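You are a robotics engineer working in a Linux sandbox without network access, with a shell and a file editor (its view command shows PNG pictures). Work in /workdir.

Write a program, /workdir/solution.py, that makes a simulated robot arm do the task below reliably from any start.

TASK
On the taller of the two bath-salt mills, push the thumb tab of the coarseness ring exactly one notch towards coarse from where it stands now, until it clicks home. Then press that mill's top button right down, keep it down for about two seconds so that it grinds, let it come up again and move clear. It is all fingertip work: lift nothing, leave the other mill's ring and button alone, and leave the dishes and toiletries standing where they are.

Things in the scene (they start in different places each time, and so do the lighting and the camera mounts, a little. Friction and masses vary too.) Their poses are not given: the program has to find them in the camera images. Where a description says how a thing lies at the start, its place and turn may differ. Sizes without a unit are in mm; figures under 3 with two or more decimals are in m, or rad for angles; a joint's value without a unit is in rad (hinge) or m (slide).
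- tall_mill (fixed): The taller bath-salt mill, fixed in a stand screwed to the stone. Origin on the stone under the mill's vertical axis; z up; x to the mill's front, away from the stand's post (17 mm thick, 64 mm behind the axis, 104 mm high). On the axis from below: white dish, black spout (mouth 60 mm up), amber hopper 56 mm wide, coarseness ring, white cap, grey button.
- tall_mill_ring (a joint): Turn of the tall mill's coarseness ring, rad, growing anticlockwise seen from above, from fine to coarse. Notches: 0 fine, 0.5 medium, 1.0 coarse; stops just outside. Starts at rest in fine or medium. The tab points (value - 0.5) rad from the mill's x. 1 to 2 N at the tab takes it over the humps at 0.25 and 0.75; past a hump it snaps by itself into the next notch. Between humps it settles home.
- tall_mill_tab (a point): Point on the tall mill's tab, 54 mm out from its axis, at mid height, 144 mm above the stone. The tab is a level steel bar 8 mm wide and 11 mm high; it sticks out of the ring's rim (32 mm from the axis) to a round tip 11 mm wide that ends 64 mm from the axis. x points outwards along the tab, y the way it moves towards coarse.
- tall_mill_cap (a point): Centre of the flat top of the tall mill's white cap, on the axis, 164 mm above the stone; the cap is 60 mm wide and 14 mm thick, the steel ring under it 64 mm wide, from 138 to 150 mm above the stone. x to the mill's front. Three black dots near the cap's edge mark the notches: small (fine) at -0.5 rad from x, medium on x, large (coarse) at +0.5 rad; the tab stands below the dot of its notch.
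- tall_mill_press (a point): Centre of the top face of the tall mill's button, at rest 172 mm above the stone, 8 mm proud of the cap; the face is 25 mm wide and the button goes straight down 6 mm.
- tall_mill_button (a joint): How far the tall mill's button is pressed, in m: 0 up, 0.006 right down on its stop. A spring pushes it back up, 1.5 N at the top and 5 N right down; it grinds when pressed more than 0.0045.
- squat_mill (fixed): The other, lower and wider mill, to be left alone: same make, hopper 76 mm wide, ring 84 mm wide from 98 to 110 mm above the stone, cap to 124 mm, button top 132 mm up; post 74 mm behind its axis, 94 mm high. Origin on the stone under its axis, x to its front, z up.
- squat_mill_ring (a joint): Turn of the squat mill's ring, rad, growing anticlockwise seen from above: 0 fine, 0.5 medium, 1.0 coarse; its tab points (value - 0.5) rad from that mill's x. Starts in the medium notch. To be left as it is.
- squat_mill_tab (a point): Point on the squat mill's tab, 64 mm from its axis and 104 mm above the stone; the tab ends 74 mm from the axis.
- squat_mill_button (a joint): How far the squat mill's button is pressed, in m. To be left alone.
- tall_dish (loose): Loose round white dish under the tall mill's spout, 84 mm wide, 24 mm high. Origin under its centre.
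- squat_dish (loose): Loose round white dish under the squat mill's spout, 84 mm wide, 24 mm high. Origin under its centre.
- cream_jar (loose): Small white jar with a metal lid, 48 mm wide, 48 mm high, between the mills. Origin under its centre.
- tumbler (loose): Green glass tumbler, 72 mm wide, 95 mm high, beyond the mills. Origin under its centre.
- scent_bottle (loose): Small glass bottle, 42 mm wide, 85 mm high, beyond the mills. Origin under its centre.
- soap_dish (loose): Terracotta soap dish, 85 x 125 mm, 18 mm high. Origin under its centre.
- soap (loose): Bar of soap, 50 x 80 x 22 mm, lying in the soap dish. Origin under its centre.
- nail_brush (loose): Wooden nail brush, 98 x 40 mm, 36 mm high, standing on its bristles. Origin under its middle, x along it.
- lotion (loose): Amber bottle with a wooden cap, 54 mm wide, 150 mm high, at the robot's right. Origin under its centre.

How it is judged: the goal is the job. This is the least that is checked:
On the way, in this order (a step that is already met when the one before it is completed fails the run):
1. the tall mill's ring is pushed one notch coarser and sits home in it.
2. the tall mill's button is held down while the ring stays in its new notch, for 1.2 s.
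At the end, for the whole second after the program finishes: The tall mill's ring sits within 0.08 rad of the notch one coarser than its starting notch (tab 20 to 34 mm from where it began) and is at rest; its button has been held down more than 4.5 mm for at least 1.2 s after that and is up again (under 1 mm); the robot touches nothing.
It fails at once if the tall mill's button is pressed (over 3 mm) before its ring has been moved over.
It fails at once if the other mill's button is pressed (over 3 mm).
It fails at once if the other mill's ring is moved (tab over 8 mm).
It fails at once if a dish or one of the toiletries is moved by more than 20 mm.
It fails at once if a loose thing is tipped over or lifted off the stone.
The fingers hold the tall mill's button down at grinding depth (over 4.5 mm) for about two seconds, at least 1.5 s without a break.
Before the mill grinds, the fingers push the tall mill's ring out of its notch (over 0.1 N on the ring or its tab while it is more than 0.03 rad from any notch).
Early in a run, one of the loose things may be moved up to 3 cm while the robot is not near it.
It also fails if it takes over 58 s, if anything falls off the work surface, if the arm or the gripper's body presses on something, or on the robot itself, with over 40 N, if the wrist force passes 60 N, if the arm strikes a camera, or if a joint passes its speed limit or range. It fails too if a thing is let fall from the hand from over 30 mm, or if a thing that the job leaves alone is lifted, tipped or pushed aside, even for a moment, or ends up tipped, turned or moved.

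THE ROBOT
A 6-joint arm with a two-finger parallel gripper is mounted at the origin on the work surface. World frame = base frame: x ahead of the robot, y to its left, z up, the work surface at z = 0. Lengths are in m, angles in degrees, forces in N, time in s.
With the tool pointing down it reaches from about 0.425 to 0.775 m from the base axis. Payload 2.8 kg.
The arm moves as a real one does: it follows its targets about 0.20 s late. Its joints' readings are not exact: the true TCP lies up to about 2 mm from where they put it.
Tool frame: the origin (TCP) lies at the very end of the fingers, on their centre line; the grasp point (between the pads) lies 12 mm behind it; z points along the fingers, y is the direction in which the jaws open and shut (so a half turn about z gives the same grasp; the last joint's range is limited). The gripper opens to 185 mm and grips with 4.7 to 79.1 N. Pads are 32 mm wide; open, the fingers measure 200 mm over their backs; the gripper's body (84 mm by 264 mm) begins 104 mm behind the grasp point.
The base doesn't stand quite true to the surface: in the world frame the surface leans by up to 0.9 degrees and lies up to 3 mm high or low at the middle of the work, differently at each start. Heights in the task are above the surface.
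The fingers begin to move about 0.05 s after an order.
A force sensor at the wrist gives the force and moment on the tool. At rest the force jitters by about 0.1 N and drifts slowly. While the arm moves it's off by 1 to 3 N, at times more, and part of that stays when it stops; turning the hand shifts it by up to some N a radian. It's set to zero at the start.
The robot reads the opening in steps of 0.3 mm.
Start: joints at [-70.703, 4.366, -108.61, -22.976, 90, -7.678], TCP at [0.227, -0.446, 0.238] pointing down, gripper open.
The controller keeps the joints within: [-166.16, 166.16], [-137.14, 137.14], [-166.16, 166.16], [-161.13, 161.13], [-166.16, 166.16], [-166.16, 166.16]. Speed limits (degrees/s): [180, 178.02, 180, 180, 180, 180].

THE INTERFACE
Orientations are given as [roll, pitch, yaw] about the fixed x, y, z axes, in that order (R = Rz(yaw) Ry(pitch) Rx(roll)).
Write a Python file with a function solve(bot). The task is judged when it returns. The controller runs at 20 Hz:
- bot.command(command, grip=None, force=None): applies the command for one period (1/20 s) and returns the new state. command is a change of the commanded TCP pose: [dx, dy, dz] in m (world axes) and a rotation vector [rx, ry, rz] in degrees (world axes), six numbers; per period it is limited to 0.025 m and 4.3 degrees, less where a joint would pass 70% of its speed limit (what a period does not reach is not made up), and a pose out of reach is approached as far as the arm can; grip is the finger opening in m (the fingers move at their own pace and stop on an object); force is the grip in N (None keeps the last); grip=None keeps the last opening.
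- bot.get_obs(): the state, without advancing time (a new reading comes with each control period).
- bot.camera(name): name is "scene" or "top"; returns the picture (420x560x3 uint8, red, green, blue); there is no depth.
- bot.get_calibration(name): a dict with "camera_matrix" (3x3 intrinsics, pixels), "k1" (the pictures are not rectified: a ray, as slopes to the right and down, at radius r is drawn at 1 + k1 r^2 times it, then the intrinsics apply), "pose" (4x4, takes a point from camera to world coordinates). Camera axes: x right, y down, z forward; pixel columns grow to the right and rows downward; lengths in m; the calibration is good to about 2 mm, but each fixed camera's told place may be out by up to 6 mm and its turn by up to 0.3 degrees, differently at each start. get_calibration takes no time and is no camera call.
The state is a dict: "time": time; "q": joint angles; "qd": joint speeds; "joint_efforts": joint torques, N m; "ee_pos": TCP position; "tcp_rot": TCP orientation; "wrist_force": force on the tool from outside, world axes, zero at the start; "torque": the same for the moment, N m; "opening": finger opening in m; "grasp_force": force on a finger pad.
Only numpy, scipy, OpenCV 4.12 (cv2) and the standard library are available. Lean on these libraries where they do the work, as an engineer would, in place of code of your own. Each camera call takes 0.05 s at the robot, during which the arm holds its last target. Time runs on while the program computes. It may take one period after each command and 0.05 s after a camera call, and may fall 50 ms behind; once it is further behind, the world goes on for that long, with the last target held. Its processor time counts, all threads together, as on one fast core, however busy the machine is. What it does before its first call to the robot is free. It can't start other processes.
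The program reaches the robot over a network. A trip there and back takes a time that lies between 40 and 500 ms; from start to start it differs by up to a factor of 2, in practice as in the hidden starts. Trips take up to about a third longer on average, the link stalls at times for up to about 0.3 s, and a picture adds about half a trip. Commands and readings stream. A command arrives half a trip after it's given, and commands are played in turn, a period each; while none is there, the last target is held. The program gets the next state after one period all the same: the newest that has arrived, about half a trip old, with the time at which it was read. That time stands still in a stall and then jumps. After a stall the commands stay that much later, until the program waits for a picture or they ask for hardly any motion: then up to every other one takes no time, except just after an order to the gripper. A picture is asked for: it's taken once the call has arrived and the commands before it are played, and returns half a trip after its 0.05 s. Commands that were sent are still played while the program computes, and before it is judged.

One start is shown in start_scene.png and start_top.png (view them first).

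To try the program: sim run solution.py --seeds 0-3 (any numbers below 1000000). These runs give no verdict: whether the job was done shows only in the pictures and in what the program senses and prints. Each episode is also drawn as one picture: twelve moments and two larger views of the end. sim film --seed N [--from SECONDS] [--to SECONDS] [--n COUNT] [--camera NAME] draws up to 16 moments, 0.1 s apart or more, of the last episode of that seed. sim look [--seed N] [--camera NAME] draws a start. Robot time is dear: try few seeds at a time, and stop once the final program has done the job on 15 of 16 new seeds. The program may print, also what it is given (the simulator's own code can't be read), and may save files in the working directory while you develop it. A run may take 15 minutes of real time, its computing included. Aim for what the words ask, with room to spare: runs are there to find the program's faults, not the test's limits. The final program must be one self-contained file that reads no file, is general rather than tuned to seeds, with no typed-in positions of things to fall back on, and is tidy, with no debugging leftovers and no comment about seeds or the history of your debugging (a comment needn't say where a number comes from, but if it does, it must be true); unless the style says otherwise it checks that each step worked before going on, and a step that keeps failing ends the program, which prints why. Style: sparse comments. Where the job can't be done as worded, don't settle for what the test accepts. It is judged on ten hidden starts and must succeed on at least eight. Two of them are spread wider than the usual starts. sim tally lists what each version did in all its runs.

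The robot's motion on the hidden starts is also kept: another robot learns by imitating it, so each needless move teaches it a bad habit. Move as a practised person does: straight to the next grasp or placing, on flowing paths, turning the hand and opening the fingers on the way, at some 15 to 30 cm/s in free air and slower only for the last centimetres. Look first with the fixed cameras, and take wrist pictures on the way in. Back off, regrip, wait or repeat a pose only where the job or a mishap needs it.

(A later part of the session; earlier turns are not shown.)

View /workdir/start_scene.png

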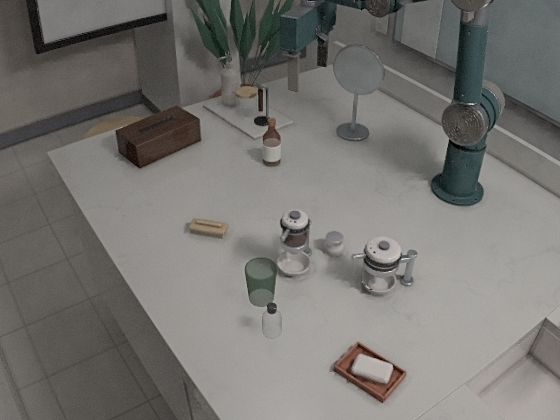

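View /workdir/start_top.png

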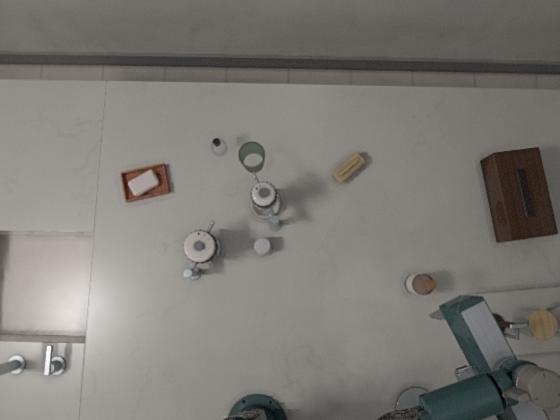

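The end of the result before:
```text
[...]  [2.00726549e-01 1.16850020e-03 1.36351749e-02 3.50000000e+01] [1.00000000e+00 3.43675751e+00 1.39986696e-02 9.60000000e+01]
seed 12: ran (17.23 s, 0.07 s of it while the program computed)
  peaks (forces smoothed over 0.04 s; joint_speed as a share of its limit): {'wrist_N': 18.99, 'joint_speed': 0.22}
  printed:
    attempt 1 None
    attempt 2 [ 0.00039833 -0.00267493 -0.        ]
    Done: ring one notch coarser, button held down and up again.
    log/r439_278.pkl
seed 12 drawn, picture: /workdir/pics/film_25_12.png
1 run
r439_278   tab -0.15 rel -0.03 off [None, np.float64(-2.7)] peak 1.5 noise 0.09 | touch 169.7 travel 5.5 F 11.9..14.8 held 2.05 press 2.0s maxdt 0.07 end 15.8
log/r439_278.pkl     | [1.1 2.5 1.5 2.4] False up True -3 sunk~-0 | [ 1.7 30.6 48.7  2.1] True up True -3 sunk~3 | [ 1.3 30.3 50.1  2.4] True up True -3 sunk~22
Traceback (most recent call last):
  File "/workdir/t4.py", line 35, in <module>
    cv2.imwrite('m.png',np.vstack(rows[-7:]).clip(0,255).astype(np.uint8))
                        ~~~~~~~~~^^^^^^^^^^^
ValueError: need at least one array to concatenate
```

```bash
cd /workdir; sed -n '1,40p;160,420p' solution.py; python3 -m pyflakes solution.py 2>&1 | head -3
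```

```text
"""Click the tall mill's ring one notch coarser, then hold its button down for two seconds.

The closed fingers serve as one flat fingertip. The cameras find the mill to within a
centimetre; both strokes are then measured from where the wrist sensor feels the touch.
"""
import cv2
import numpy as np
from scipy.interpolate import BPoly
from scipy.ndimage import gaussian_filter1d, map_coordinates
from scipy.optimize import least_squares
from scipy.spatial.transform import Rotation

cv2.setNumThreads(1)

CAP_RADIUS, CAP_TOP = 0.030, 0.164
BUTTON_RADIUS, BUTTON_TOP, BUTTON_TRAVEL = 0.0125, 0.172, 0.006
SPRING_TOP, SPRING_BOTTOM = 1.5, 5.0
TAB_HEIGHT, TIP_REACH, TIP_RADIUS = 0.144, 0.0585, 0.0055
NOTCH = 0.5

PERIOD = 0.05
FINGER_THICKNESS = 0.0075
SENSOR_TO_TIP = 0.23
TRAVEL_SPEED, ACCELERATION, TURN_RATE = 0.28, 0.7, 1.2
TRAVEL_HEIGHT, CLEAR_HEIGHT = 0.215, 0.255
FORCE_LIMIT = 35.0

PUSH_HEIGHT, PUSH_REACH, PUSH_SPEED = 0.131, 0.061, 0.035
PUSH_SLANT = 0.3  # the finger's face is parallel to the tab this far into its turn
PUSH_RUN_UP = 0.020
PUSH_CLICK, PUSH_STROKE = 0.017, 0.022  # from the touch: past the hump, short of the next notch
PRESS_GAP, PRESS_SPEED, PRESS_PRELOAD = 0.012, 0.014, 0.0009
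HOLD_TIME = 1.55  # the last millimetre and the delayed release bring it to about two seconds
ATTEMPTS = 3


class Failure(Exception):
    pass



def tab_contrast(top, foot, angle):
    """How much a radial bar at `angle` differs from what lies on both sides of it."""
    along = np.linspace(0.040, 0.061, 15)[:, None, None]
    across = np.linspace(-0.008, 0.008, 17)[:, None]
    rows = top.sample(foot + up(TAB_HEIGHT) + along * radial(angle) + across * radial(angle + np.pi / 2))
    return min(np.abs(np.median(rows[:, 5:-5] - side.mean(1, keepdims=True), axis=0)).mean()
               for side in (rows[:, :2], rows[:, -2:]))


def find_tab(top, foot, front):
    """Direction of the tab, which stands in the fine or the medium notch."""
    angles = front + np.add.outer([-NOTCH, 0], np.linspace(-0.15, 0.15, 31)).ravel()
    scores = gaussian_filter1d([tab_contrast(top, foot, angle) for angle in angles], 3)
    if scores.max() < 5:
        raise Failure("the tab is not seen in the fine or the medium notch")
    return angles[np.argmax(scores)]


class Mill:
    """The tall mill as first seen, and checks of later pictures against that."""

    def __init__(self, bot):
        top, self.scene = View(bot, "top"), View(bot, "scene")
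        self.foot = find_foot(top, self.scene)
        self.tab = find_tab(top, self.foot, find_front([top, self.scene], self.foot))

    def look(self, bot):
        return View(bot, "scene", self.scene.shift)

    def brightening(self, view, points):
        return view.sample(self.foot + points) - self.scene.sample(self.foot + points)

    def change_at(self, view, angle):
        """Change of the picture where a tab at `angle` lies, apart from shadows around it."""
        along = np.linspace(0.044, 0.060, 9)[:, None, None] * radial(angle) + up(TAB_HEIGHT)
        across = np.linspace(-0.003, 0.003, 3)[:, None] * radial(angle + np.pi / 2)
        around = np.linspace(0.066, 0.080, 8)[:, None, None] * radial(angle + np.linspace(-0.6, 0.6, 25))
        shadow = np.median(self.brightening(view, around + up(TAB_HEIGHT)))
        return np.abs(self.brightening(view, along + across) - shadow).mean()

    def tab_moved_over(self, view):
        return self.change_at(view, self.tab) + self.change_at(view, self.tab + NOTCH) > 16

    def button_is_up(self, view):
        """A sunk button would show the white cap where the far edge of its face was."""
        x, y, _ = self.foot - view.pose[:3, 3]
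        edge = 0.7 * BUTTON_RADIUS * radial(np.arctan2(y, x) + np.linspace(-0.5, 0.5, 7))
        return self.brightening(view, edge + up(BUTTON_TOP)).mean() < 15


def bezier(*controls):
    return BPoly(np.array(controls)[:, None], [0, 1])(np.linspace(0, 1, 80))


def swing(start, end):
    """Path from `start` to `end` that curves round the robot's base."""
    ends = [(np.hypot(x, y), np.arctan2(y, x), z) for x, y, z in (start, end)]
    reach, bearing, height = np.linspace(*ends, 200).T
    return reach[:, None] * radial(bearing) + np.outer(height, up(1))


def distances(path):
    return np.append(0, np.cumsum(np.linalg.norm(np.diff(path, axis=0), axis=1)))


class Arm:
    """Streams the commanded pose of the closed hand, which points straight down."""

    def __init__(self, bot):
        self.bot = bot
        self.state = bot.get_obs()
        self.target = np.array(self.state["ee_pos"])
        self.rotation = Rotation.from_euler("xyz", self.state["tcp_rot"], degrees=True)
        self.yaw = np.radians(self.state["tcp_rot"][2])

    def step(self, target):
        rotation = Rotation.from_euler("xyz", [np.pi, 0, self.yaw])
        turn = (rotation * self.rotation.inv()).as_rotvec(degrees=True)
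        self.state = self.bot.command(np.append(target - self.target, turn), grip=0.0, force=20.0)
        self.target, self.rotation = np.array(target), rotation

    def advance(self, direction, goal, speed):
        """One period along `direction`, towards the coordinate `goal` on it."""
        self.step(self.target + direction * np.clip(goal - self.target @ direction, 0, speed * PERIOD))

    def readings(self, seconds):
        """The latest state, once per period, for at most `seconds`."""
        for _ in range(round(seconds / PERIOD)):
            if np.linalg.norm(self.state["wrist_force"]) > FORCE_LIMIT:
                raise Failure("the fingers meet far too much resistance")
            yield self.state

    def follow(self, path, speed, end_speed=0.0, yaws=None):
        """Run along a dense path from rest, within the limits of speed, turn rate and acceleration."""
        along = distances(path)
        steps = np.diff(along)
        yaws = np.full(len(path), self.yaw) if yaws is None else yaws
        bend = np.linalg.norm(np.gradient(np.gradient(path, along, axis=0), along, axis=0), axis=1)
        limit = np.minimum(np.sqrt(ACCELERATION / (bend + 1e-6)),
                           TURN_RATE / (np.abs(np.gradient(yaws, along)) + 1e-6))
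        limit = np.minimum(limit, speed)
        limit[[0, -1]] = 0, end_speed
        speeds = np.sqrt(np.min(limit ** 2 + 2 * ACCELERATION * np.abs(along[:, None] - along), axis=1))
        times = np.append(0, np.cumsum(2 * steps / (speeds[1:] + speeds[:-1])))
        for time in np.linspace(0, times[-1], int(times[-1] / PERIOD) + 2)[1:]:
            self.yaw = np.interp(time, times, yaws)
            self.step(np.array([np.interp(time, times, axis) for axis in path.T]))


def swoop_to(arm, entry, heading):
    """Swing over, turning the hand on the way, and come down at `entry` already moving sideways."""
    side = radial(heading + np.pi / 2)
    above, low = np.append(entry[:2], TRAVEL_HEIGHT), entry + up(0.025)
    level = swing(arm.target, above)
    cut = np.sum(np.linalg.norm(level - above, axis=1) > 0.14)
    ahead = level[cut] + (level[cut + 1] - level[cut]) * (len(level) - cut) / 2
    path = np.vstack([level[:cut], bezier(level[cut], ahead, above, low),
                      bezier(low, entry, entry + 0.006 * side)[1:]])

    bearing = np.arctan2(entry[1], entry[0])
    yaw = bearing + (heading - bearing + np.pi / 2) % np.pi - np.pi / 2
    along = distances(path)
    share = np.minimum(along / (along[-1] - 0.05), 1)
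    yaws = arm.yaw + (yaw - arm.yaw) * share * (2 - share)
    arm.follow(path, np.interp(along[-1] - along, [0.01, 0.12], [0.06, TRAVEL_SPEED]), PUSH_SPEED, yaws)


def push_tab(arm, foot, tab):
    """Push the tab over one hump. Returns its felt offset from the expected place, or None if missed."""
    heading = tab + PUSH_SLANT
    out, side = radial(heading), radial(heading + np.pi / 2)
    contact = (foot + up(PUSH_HEIGHT) + PUSH_REACH * out
               - (TIP_REACH * np.sin(PUSH_SLANT) + TIP_RADIUS + FINGER_THICKNESS) * side)
    swoop_to(arm, contact - PUSH_RUN_UP * side, heading)

    # Readings come late, so the command stays within one stroke of the last place known to be free.
    expected = contact @ side
    free, touch, unloaded = expected - PUSH_RUN_UP, None, []
    for state in arm.readings(5.0):
        place = state["ee_pos"] @ side
        load = -state["torque"] @ out / SENSOR_TO_TIP  # far steadier than the force reading
        if touch is None:
            down = state["ee_pos"][2] < contact[2] + 0.010
            if down and unloaded and load - np.median(unloaded[-8:]) > 0.5:
                touch = (free + place) / 2
            else:
                unloaded.append(load)
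                free = place if down else free
        start = min(free, expected) if touch is None else touch
        if place > start + PUSH_CLICK and arm.target @ side > start + PUSH_STROKE - 1e-4:
            return None if touch is None else (touch - expected) * side
        arm.advance(side, start + PUSH_STROKE, PUSH_SPEED)
    raise Failure("the tab does not give way")


def hop_to_button(arm, foot):
    hover = foot + up(BUTTON_TOP + PRESS_GAP)
    here = arm.target
    arm.follow(bezier(here, here + up(0.050), here + up(0.075), hover + up(0.030), hover), 0.18)


def turn_ring(arm, mill):
    """Move the ring over and confirm it from above the button. Returns the mill's foot as felt."""
    foot, felt = mill.foot, False
    for _ in range(ATTEMPTS):
        offset = push_tab(arm, foot, mill.tab)
        gone = felt and offset is None
        if offset is not None:
            foot, felt = foot + offset, True
        hop_to_button(arm, foot)
        if mill.tab_moved_over(mill.look(arm.bot)) or gone:
            return foot
        foot = foot - 0.006 * radial(mill.tab + PUSH_SLANT)  # the finger missed the tip or slid off it
    raise Failure("the tab does not go over into the next notch")


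def press_button(arm, foot):
    """Press the button on to its stop. Returns the vertical force reading of the free hand."""
    down = up(-1)
    stiffness = (SPRING_BOTTOM - SPRING_TOP) / BUTTON_TRAVEL
    free, touch, unloaded = arm.target @ down, None, []
    for state in arm.readings(8.0):
        place = state["ee_pos"] @ down
        load = state["wrist_force"][2] - np.median(unloaded) if len(unloaded) > 6 else 0.0
        if load < 0.6 * SPRING_TOP:
            unloaded.append(state["wrist_force"][2])
            free, touch = max(free, place), None
        elif touch is None:
            touch = max(free, place - max(load - SPRING_TOP, 0) / stiffness)
        if touch is None:
            if -place < foot[2] + BUTTON_TOP - PRESS_GAP:
                raise Failure("the button is not felt where it was seen")
            goal = free + BUTTON_TRAVEL
        elif load > SPRING_BOTTOM + 1:
            if place - touch < 0.75 * BUTTON_TRAVEL:
                raise Failure("the button stops short of grinding depth")
            return np.median(unloaded)
        else:
            goal = max(touch + BUTTON_TRAVEL + PRESS_PRELOAD, place + 1.5 * PRESS_PRELOAD)
        arm.advance(down, goal, PRESS_SPEED)
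    raise Failure("the button does not reach its stop")


def hold_button(arm, unloaded):
    since = arm.state["time"]
    for state in arm.readings(HOLD_TIME):
        if state["wrist_force"][2] - unloaded < SPRING_BOTTOM - 1.5:
            raise Failure(f"the button slipped after {state['time'] - since:.1f} s")
        arm.step(arm.target)


def move_clear(arm):
    if arm.target[2] < CLEAR_HEIGHT - 0.001:
        arm.follow(bezier(arm.target, np.append(arm.target[:2], CLEAR_HEIGHT)), 0.2)


def find_mill(bot):
    for _ in range(ATTEMPTS - 1):
        try:
            return Mill(bot)
        except Failure:
            continue
    return Mill(bot)


def do_job(bot):
    mill = find_mill(bot)
    arm = Arm(bot)
    try:
        foot = turn_ring(arm, mill)
        hold_button(arm, press_button(arm, foot))
    finally:
        move_clear(arm)
    view = mill.look(bot)
    if not mill.button_is_up(view):
        raise Failure("the button is not seen to have come up again")
    if not mill.tab_moved_over(view):
        raise Failure("the tab is no longer seen in its new notch")


def solve(bot):
    try:
        do_job(bot)
    except Failure as failure:
        print(f"Stopped: {failure}.")
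    else:
        print("Done: ring one notch coarser, button held down and up again.")
```

```bash
cd /workdir; sim run solution.py --seeds 100-107 | grep -v -e printed:
```

```text
seed 100: ran (12.57 s, 0.11 s of it while the program computed)
  peaks (forces smoothed over 0.04 s; joint_speed as a share of its limit): {'wrist_N': 17.66, 'joint_speed': 0.25}
    Done: ring one notch coarser, button held down and up again.
seed 101: ran (12.32 s, 0.12 s of it while the program computed)
  peaks (forces smoothed over 0.04 s; joint_speed as a share of its limit): {'wrist_N': 25.9, 'joint_speed': 0.25}
    Done: ring one notch coarser, button held down and up again.
seed 102: ran (12.04 s, 0.12 s of it while the program computed)
  peaks (forces smoothed over 0.04 s; joint_speed as a share of its limit): {'wrist_N': 12.73, 'joint_speed': 0.21}
    Done: ring one notch coarser, button held down and up again.
seed 103: ran (12.31 s, 0.11 s of it while the program computed)
  peaks (forces smoothed over 0.04 s; joint_speed as a share of its limit): {'wrist_N': 14.27, 'joint_speed': 0.23}
    Done: ring one notch coarser, button held down and up again.
seed 104: ran (10.67 s, 0.1 s of it while the program computed)
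  peaks (forces smoothed over 0.04 s; joint_speed as a share of its limit): {'wrist_N': 14.44, 'joint_speed': 0.23}
    Done: ring one notch coarser, button held down and up again.
seed 105: ran (11.94 s, 0.07 s of it while the program computed)
  peaks (forces smoothed over 0.04 s; joint_speed as a share of its limit): {'wrist_N': 15.14, 'joint_speed': 0.25}
    Done: ring one notch coarser, button held down and up again.
seed 106: ran (12.38 s, 0.11 s of it while the program computed)
  peaks (forces smoothed over 0.04 s; joint_speed as a share of its limit): {'wrist_N': 13.64, 'joint_speed': 0.22}
    Done: ring one notch coarser, button held down and up again.
seed 107: ran (11.37 s, 0.12 s of it while the program computed)
  peaks (forces smoothed over 0.04 s; joint_speed as a share of its limit): {'wrist_N': 17.23, 'joint_speed': 0.24}
    Done: ring one notch coarser, button held down and up again.
seed 100 drawn, picture: /workdir/pics/film_33_100.png
seed 101 drawn, picture: /workdir/pics/film_33_101.png
seed 102 drawn, picture: /workdir/pics/film_33_102.png
seed 103 drawn, picture: /workdir/pics/film_33_103.png
seed 104 drawn, picture: /workdir/pics/film_33_104.png
seed 105 drawn, picture: /workdir/pics/film_33_105.png
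seed 106 drawn, picture: /workdir/pics/film_33_106.png
seed 107 drawn, picture: /workdir/pics/film_33_107.png
8 run
```

```bash
cd /workdir; sim run solution.py --seeds 108-115 | grep -v -e printed: -e drawn; sim tally; sim film --seed 101 --from 3 --to 11.5 --n 16 --camera scene
python3 - <<'E'
import cv2,glob,numpy as np
fs=sorted(glob.glob('pics/film_*_1[01][0-9].png'),key=lambda f:f[-7:]);print(len(fs))
T=[]
for f in fs:
    im=cv2.imread(f);a=cv2.resize(im[85:165,105:225],(300,200),interpolation=cv2.INTER_CUBIC);b=cv2.resize(im[675+170:675+330,810:1050],(300,200),interpolation=cv2.INTER_CUBIC)
    t=np.hstack([a,b]);cv2.putText(t,f[-7:-4],(3,15),0,.5,(0,255,255));T.append(t)
T+=[T[0]*0]*2
cv2.imwrite('m.png',cv2.convertScaleAbs(np.vstack([np.hstack(T[i:i+3]) for i in range(0,18,3)]),alpha=1.3))
E
```

View /workdir/m.png

```text
seed 108: ran (12.19 s, 0.1 s of it while the program computed)
  peaks (forces smoothed over 0.04 s; joint_speed as a share of its limit): {'wrist_N': 10.29, 'joint_speed': 0.22}
    Done: ring one notch coarser, button held down and up again.
seed 109: ran (10.86 s, 0.1 s of it while the program computed)
  peaks (forces smoothed over 0.04 s; joint_speed as a share of its limit): {'wrist_N': 11.75, 'joint_speed': 0.21}
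    Done: ring one notch coarser, button held down and up again.
seed 110: ran (11.24 s, 0.09 s of it while the program computed)
  peaks (forces smoothed over 0.04 s; joint_speed as a share of its limit): {'wrist_N': 10.17, 'joint_speed': 0.2}
    Done: ring one notch coarser, button held down and up again.
seed 111: ran (12.97 s, 0.11 s of it while the program computed)
  peaks (forces smoothed over 0.04 s; joint_speed as a share of its limit): {'wrist_N': 15.14, 'joint_speed': 0.18}
    Done: ring one notch coarser, button held down and up again.
seed 112: ran (12.87 s, 0.08 s of it while the program computed)
  peaks (forces smoothed over 0.04 s; joint_speed as a share of its limit): {'wrist_N': 11.85, 'joint_speed': 0.2}
    Done: ring one notch coarser, button held down and up again.
seed 113: ran (11.5 s, 0.09 s of it while the program computed)
  peaks (forces smoothed over 0.04 s; joint_speed as a share of its limit): {'wrist_N': 15.2, 'joint_speed': 0.2}
    Done: ring one notch coarser, button held down and up again.
seed 114: ran (11.91 s, 0.1 s of it while the program computed)
  peaks (forces smoothed over 0.04 s; joint_speed as a share of its limit): {'wrist_N': 10.74, 'joint_speed': 0.21}
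    Done: ring one notch coarser, button held down and up again.
seed 115: ran (12.13 s, 0.09 s of it while the program computed)
  peaks (forces smoothed over 0.04 s; joint_speed as a share of its limit): {'wrist_N': 11.99, 'joint_speed': 0.27}
    Done: ring one notch coarser, button held down and up again.
8 run
version 1, grab.py: 2 runs, on seeds 0-1; peak wrist force 0 N, highest fall 0 mm, largest shift of a thing to be left alone 0 mm
version 2, grab.py: 10 runs, on seeds 2-11; peak wrist force 0 N, highest fall 0 mm, largest shift of a thing to be left alone 0 mm
version 3, exp.py: 3 runs, on seeds 0-2; peak wrist force 41 N, highest fall 0 mm, largest shift of a thing to be left alone 0 mm
version 4, dev.py: 3 runs, on seeds 3-5; peak wrist force 11 N, highest fall 0 mm, largest shift of a thing to be left alone 0 mm
version 5, dev.py: 6 runs, on seeds 6-11; peak wrist force 15 N, highest fall 0 mm, largest shift of a thing to be left alone 0 mm
version 6, dev.py: 1 runs, on seeds 12; peak wrist force 19 N, highest fall 0 mm, largest shift of a thing to be left alone 0 mm
version 7, solution.py as it stands: 16 runs, on seeds 100-115; peak wrist force 26 N, highest fall 0 mm, largest shift of a thing to be left alone 0 mm
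picture: /workdir/pics/part_0_101.png
16
```

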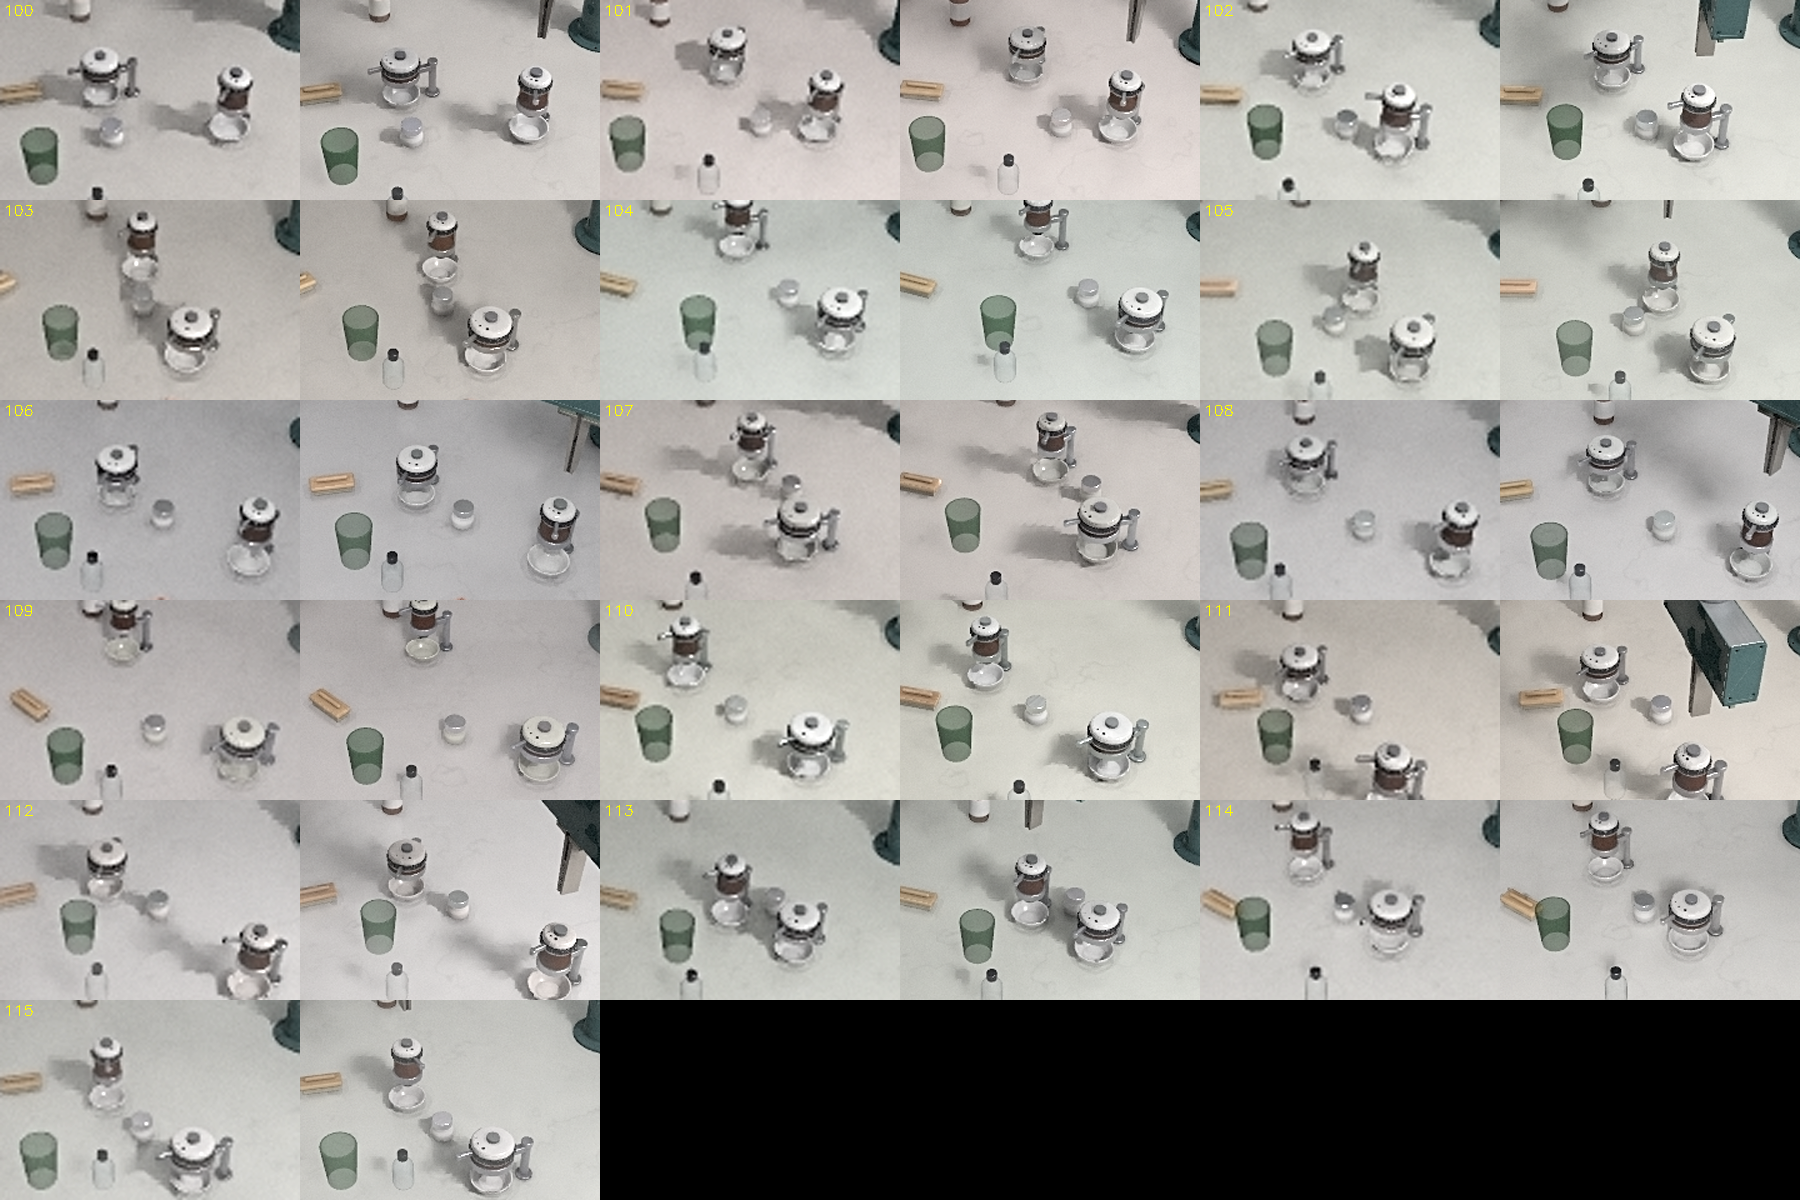

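View /workdir/pics/part_0_101.png

```bash
cd /workdir; mv log/* old; cat solution.py wrap_tail.py > dev.py; sim run dev.py --seeds 101 | grep -v drawn; python3 rep.py log/r*; python3 rep.py -v log/r* | grep -E "^(push|press|hold|move)" | awk 'NR%2==0'
```

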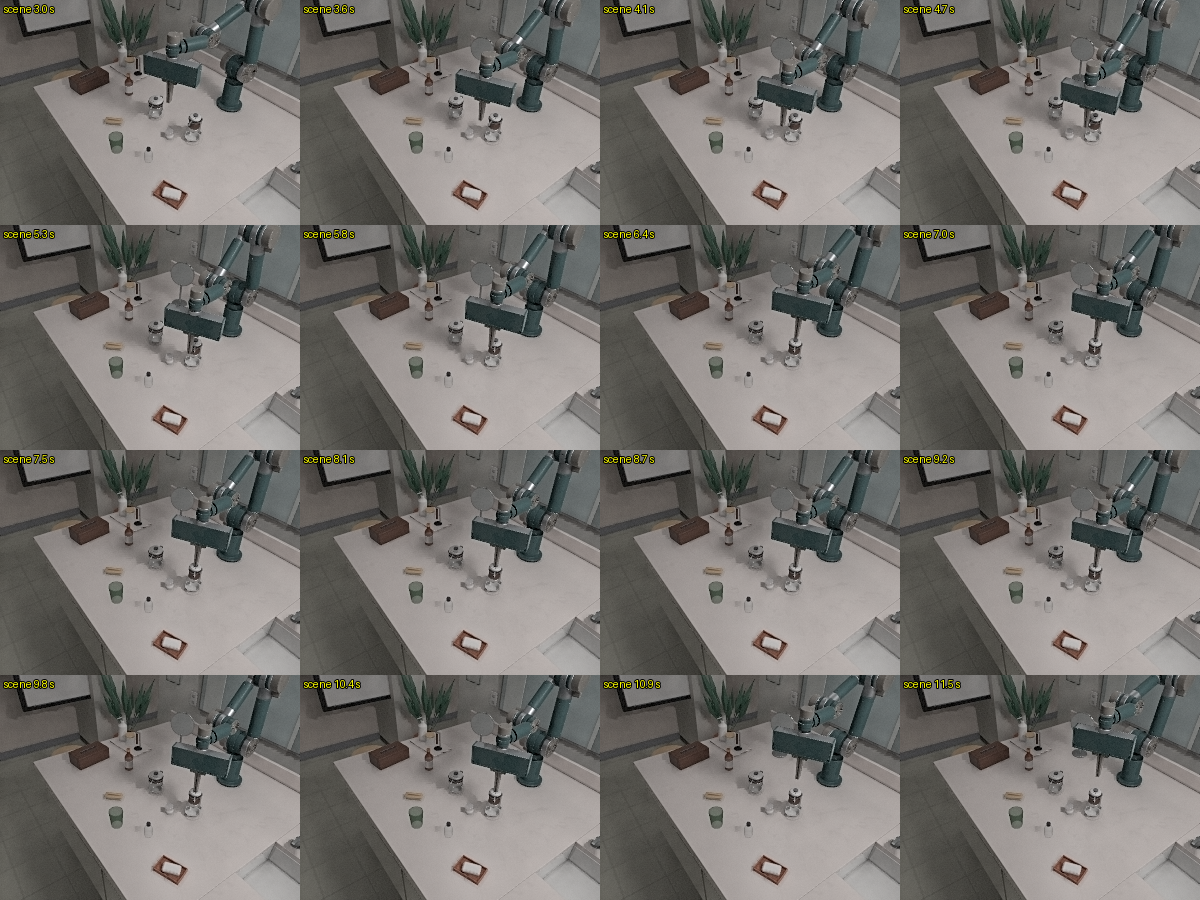

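```text
seed 101: ran (12.81 s, 0.12 s of it while the program computed)
  peaks (forces smoothed over 0.04 s; joint_speed as a share of its limit): {'wrist_N': 25.9, 'joint_speed': 0.25}
  printed:
    Done: ring one notch coarser, button held down and up again.
    log/r408_99.pkl
1 run
r408_99    tab  0.18 rel -0.03 off [np.float64(1.6)] peak 1.9 noise 0.14 | touch 167.4 travel 5.5 F 15.7..20.4 held 1.99 press 2.0s maxdt 0.16 end 11.4
push_ 3.83 [ 61.  -40.8 131. ] [ 63.6 -51.1 147.7] [-3.1 -3.   0.3] -0.35 v 35 w 0.0
push_ 3.92 [ 61.  -37.3 131. ] [ 63.2 -49.6 141.3] [-2.7 -3.2  0.6] -0.15 v 35 w 0.0
push_ 3.97 [ 61.  -33.8 131. ] [ 62.5 -48.  137.9] [-3.6 -2.2 -0.4] -0.20 v 35 w 0.0
push_ 4.12 [ 61.  -30.3 131. ] [ 61.5 -42.5 133. ] [-2.9 -2.5 -0.3] -0.21 v 35 w 0.0
push_ 4.23 [ 61.  -26.8 131. ] [ 61.4 -39.4 132.2] [-3.1 -2.7  0.1] -0.31 v 35 w 0.0
push_ 4.33 [ 61.  -23.3 131. ] [ 61.3 -37.2 131.5] [-2.8 -2.4  0. ] -0.28 v 35 w 0.0
push_ 4.43 [ 61.  -19.8 131. ] [ 61.  -34.4 130.6] [-3.  -2.7 -0.3] -0.25 v 35 w 0.0
push_ 4.53 [ 61.  -16.3 131. ] [ 60.6 -31.3 129.7] [-3.1 -2.3 -0.1] -0.24 v 35 w 0.0
push_ 4.62 [ 61.  -12.8 131. ] [ 60.6 -27.9 129.9] [-2.2 -4.1 -0.7] 1.25 v 35 w 0.0
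push_ 4.72 [ 61.   -9.3 131. ] [ 61.  -24.7 130.7] [-2.1 -4.6 -0.6] 1.54 v 35 w 0.0
push_ 4.83 [ 61.   -6.7 131. ] [ 61.1 -21.2 131.1] [-2.3 -4.  -0.3] 1.00 v 16 w 0.0
push_ 4.92 [ 61.   -6.7 131. ] [ 61.1 -17.6 131.3] [-2.4 -3.4 -0.3] 0.54 v 0 w 0.0
push_ 5.03 [ 61.   -6.7 131. ] [ 61.  -13.7 131.3] [-2.7 -3.4 -0.1] 0.12 v 0 w 0.0
push_ 5.12 [ 61.   -6.7 131. ] [ 60.9 -10.5 131.2] [-3.2 -2.5  0. ] -0.32 v 0 w 0.0
press 6.52 [ -0.    1.6 182.6] [  1.4   2.5 186.9] [-3.2 -2.6 -0.3] -0.27 v 14 w 0.0
press 6.62 [ -0.    1.6 181.2] [  1.    1.9 186.3] [-3.1 -2.7 -0. ] -0.28 v 14 w 0.0
press 6.72 [ -0.    1.6 179.8] [  0.9   1.5 185.8] [-3.  -2.6  0.5] -0.25 v 14 w 0.0
press 6.81 [ -0.    1.6 178.4] [  0.6   1.4 184.3] [-3.  -2.6  0.2] -0.29 v 14 w 0.0
press 6.92 [ -0.    1.6 177.3] [  0.2   1.4 182.3] [-3.1 -2.7  0.4] -0.28 v 14 w 0.0
press 7.02 [ -0.    1.6 175.9] [  0.1   1.5 180.6] [-2.9 -2.5 -0.1] -0.27 v 14 w 0.0
press 7.12 [ -0.    1.6 174.5] [  0.    1.5 179.2] [-3.1 -2.6  0.1] -0.25 v 14 w 0.0
press 7.22 [ -0.    1.6 173.1] [  0.1   1.5 178. ] [-3.2 -2.4  0.1] -0.29 v 14 w 0.0
press 7.32 [ -0.    1.6 171.7] [  0.    1.5 176.5] [-3.3 -2.4  0.3] -0.28 v 14 w 0.0
press 7.42 [ -0.    1.6 170.3] [  0.    1.5 175. ] [-3.3 -2.5 -0. ] -0.26 v 14 w 0.0
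press 7.53 [ -0.    1.6 168.9] [  0.    1.5 173.6] [-3.2 -2.6  0.1] -0.31 v 14 w 0.0
press 7.62 [ -0.    1.6 167.5] [  0.    1.5 172.2] [-3.4 -2.5  0.2] -0.27 v 14 w 0.0
press 7.72 [ -0.    1.6 166.1] [  0.    1.5 170.9] [-2.9 -2.2 -0.1] -0.29 v 14 w 0.0
press 7.82 [ -0.    1.6 164.7] [  0.    1.5 169.5] [-2.9 -2.6  0.1] -0.28 v 14 w 0.0
press 7.91 [ -0.    1.6 163.3] [  0.    1.5 168.3] [-3.1 -2.7  0.4] -0.30 v 14 w 0.0
press 8.03 [ -0.    1.6 161.9] [  0.1   1.4 166.8] [-4.7 -2.2  2.3] -0.68 v 14 w 0.0
press 8.12 [ -0.    1.6 160.7] [  0.1   1.4 165.5] [-5.1 -2.1  3.1] -0.65 v 11 w 0.0
press 8.22 [ -0.    1.6 160.7] [  0.1   1.4 164. ] [-5.5 -2.3  3.9] -0.65 v 0 w 0.0
press 8.32 [ -0.    1.6 160.7] [  0.1   1.4 162.8] [-5.6 -2.3  4.3] -0.45 v 0 w 0.0
hold_ 8.43 [ -0.    1.6 160.7] [  0.2   1.4 161.9] [-13.7   0.8  15.9] -3.58 v 0 w 0.0
hold_ 8.53 [ -0.    1.6 160.7] [  0.3   1.3 161.9] [-16.9   1.9  18.9] -4.77 v 0 w 0.0
hold_ 8.60 [ -0.    1.6 160.7] [  0.3   1.3 161.9] [-17.6   2.   19.9] -5.00 v 0 w 0.0
hold_ 8.71 [ -0.    1.6 160.7] [  0.3   1.3 161.9] [-18.    2.1  20.3] -5.18 v 0 w 0.0
hold_ 8.82 [ -0.    1.6 160.7] [  0.3   1.3 161.9] [-18.2   2.2  20.3] -5.25 v 0 w 0.0
hold_ 8.84 [ -0.    1.6 160.7] [  0.3   1.3 161.9] [-18.2   2.4  20.4] -5.24 v 0 w 0.0
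hold_ 8.84 [ -0.    1.6 160.7] [  0.3   1.3 161.9] [-18.2   2.4  20.4] -5.24 v 0 w 0.0
hold_ 9.10 [ -0.    1.6 160.7] [  0.3   1.3 161.9] [-18.2   2.3  20.5] -5.26 v 0 w 0.0
hold_ 9.22 [ -0.    1.6 160.7] [  0.3   1.3 161.9] [-18.3   2.3  20.5] -5.26 v 0 w 0.0
hold_ 9.32 [ -0.    1.6 160.7] [  0.3   1.3 161.9] [-18.3   2.4  20.3] -5.31 v 0 w 0.0
hold_ 9.43 [ -0.    1.6 160.7] [  0.3   1.3 161.8] [-18.3   2.3  20.3] -5.30 v 0 w 0.0
hold_ 9.53 [ -0.    1.6 160.7] [  0.3   1.3 161.9] [-18.2   2.3  20.5] -5.29 v 0 w 0.0
hold_ 9.62 [ -0.    1.6 160.7] [  0.3   1.3 161.8] [-18.4   2.3  20.4] -5.31 v 0 w 0.0
hold_ 9.72 [ -0.    1.6 160.7] [  0.3   1.3 161.9] [-18.2   2.3  20.4] -5.32 v 0 w 0.0
hold_ 9.82 [ -0.    1.6 160.7] [  0.3   1.3 161.9] [-18.2   2.4  20.4] -5.31 v 0 w 0.0
hold_ 9.92 [ -0.    1.6 160.7] [  0.3   1.3 161.9] [-18.4   2.2  20.5] -5.26 v 0 w 0.0
move_ 10.02 [ -0.    1.6 163.9] [  0.3   1.3 161.8] [-18.3   2.3  20.5] -5.27 v 45 w 0.0
move_ 10.12 [ -0.    1.6 173.4] [  0.3   1.3 161.8] [-18.4   2.2  20.4] -5.25 v 111 w 0.0
move_ 10.22 [ -0.    1.6 189.3] [  0.3   1.3 161.8] [-18.4   2.3  20.5] -5.31 v 175 w 0.0
move_ 10.31 [ -0.    1.6 208.4] [ -0.2   1.6 162.4] [ 1.3 -5.   4.3] 2.16 v 191 w 0.0
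move_ 10.43 [ -0.    1.6 227.5] [ -2.1   2.4 168.3] [-1.8 -3.6  0.4] 0.24 v 191 w 0.0
move_ 10.53 [ -0.    1.6 243.4] [ -2.9   2.7 180.2] [-3.3 -3.1 -0.9] -0.26 v 143 w 0.0
move_ 10.62 [ -0.    1.6 252.9] [ -2.    2.3 197.4] [-3.4 -2.4 -0.9] -0.27 v 79 w 0.0
move_ 10.72 [ -0.    1.6 256.1] [ -1.1   1.9 214.3] [-3.1 -3.1 -0.3] -0.26 v 20 w 0.0
```

```bash
cd /workdir; sed -i 's/^FORCE_LIMIT = 35.0/FORCE_LIMIT = 48.0/' solution.py; sim run solution.py --seeds 200-203 | grep -v -e printed: -e drawn; sim tally | tail -2
```

```text
seed 200: ran (12.06 s, 0.11 s of it while the program computed)
  peaks (forces smoothed over 0.04 s; joint_speed as a share of its limit): {'wrist_N': 8.99, 'joint_speed': 0.18}
    Done: ring one notch coarser, button held down and up again.
seed 201: ran (11.97 s, 0.07 s of it while the program computed)
  peaks (forces smoothed over 0.04 s; joint_speed as a share of its limit): {'wrist_N': 12.14, 'joint_speed': 0.2}
    Done: ring one notch coarser, button held down and up again.
seed 202: ran (11.38 s, 0.17 s of it while the program computed)
  peaks (forces smoothed over 0.04 s; joint_speed as a share of its limit): {'wrist_N': 16.27, 'joint_speed': 0.21}
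    Done: ring one notch coarser, button held down and up again.
seed 203: ran (11.37 s, 0.11 s of it while the program computed)
  peaks (forces smoothed over 0.04 s; joint_speed as a share of its limit): {'wrist_N': 14.98, 'joint_speed': 0.24}
    Done: ring one notch coarser, button held down and up again.
4 run
version 8, dev.py: 1 runs, on seeds 101; peak wrist force 26 N, highest fall 0 mm, largest shift of a thing to be left alone 0 mm
version 9, solution.py as it stands: 4 runs, on seeds 200-203; peak wrist force 16 N, highest fall 0 mm, largest shift of a thing to be left alone 0 mm
```

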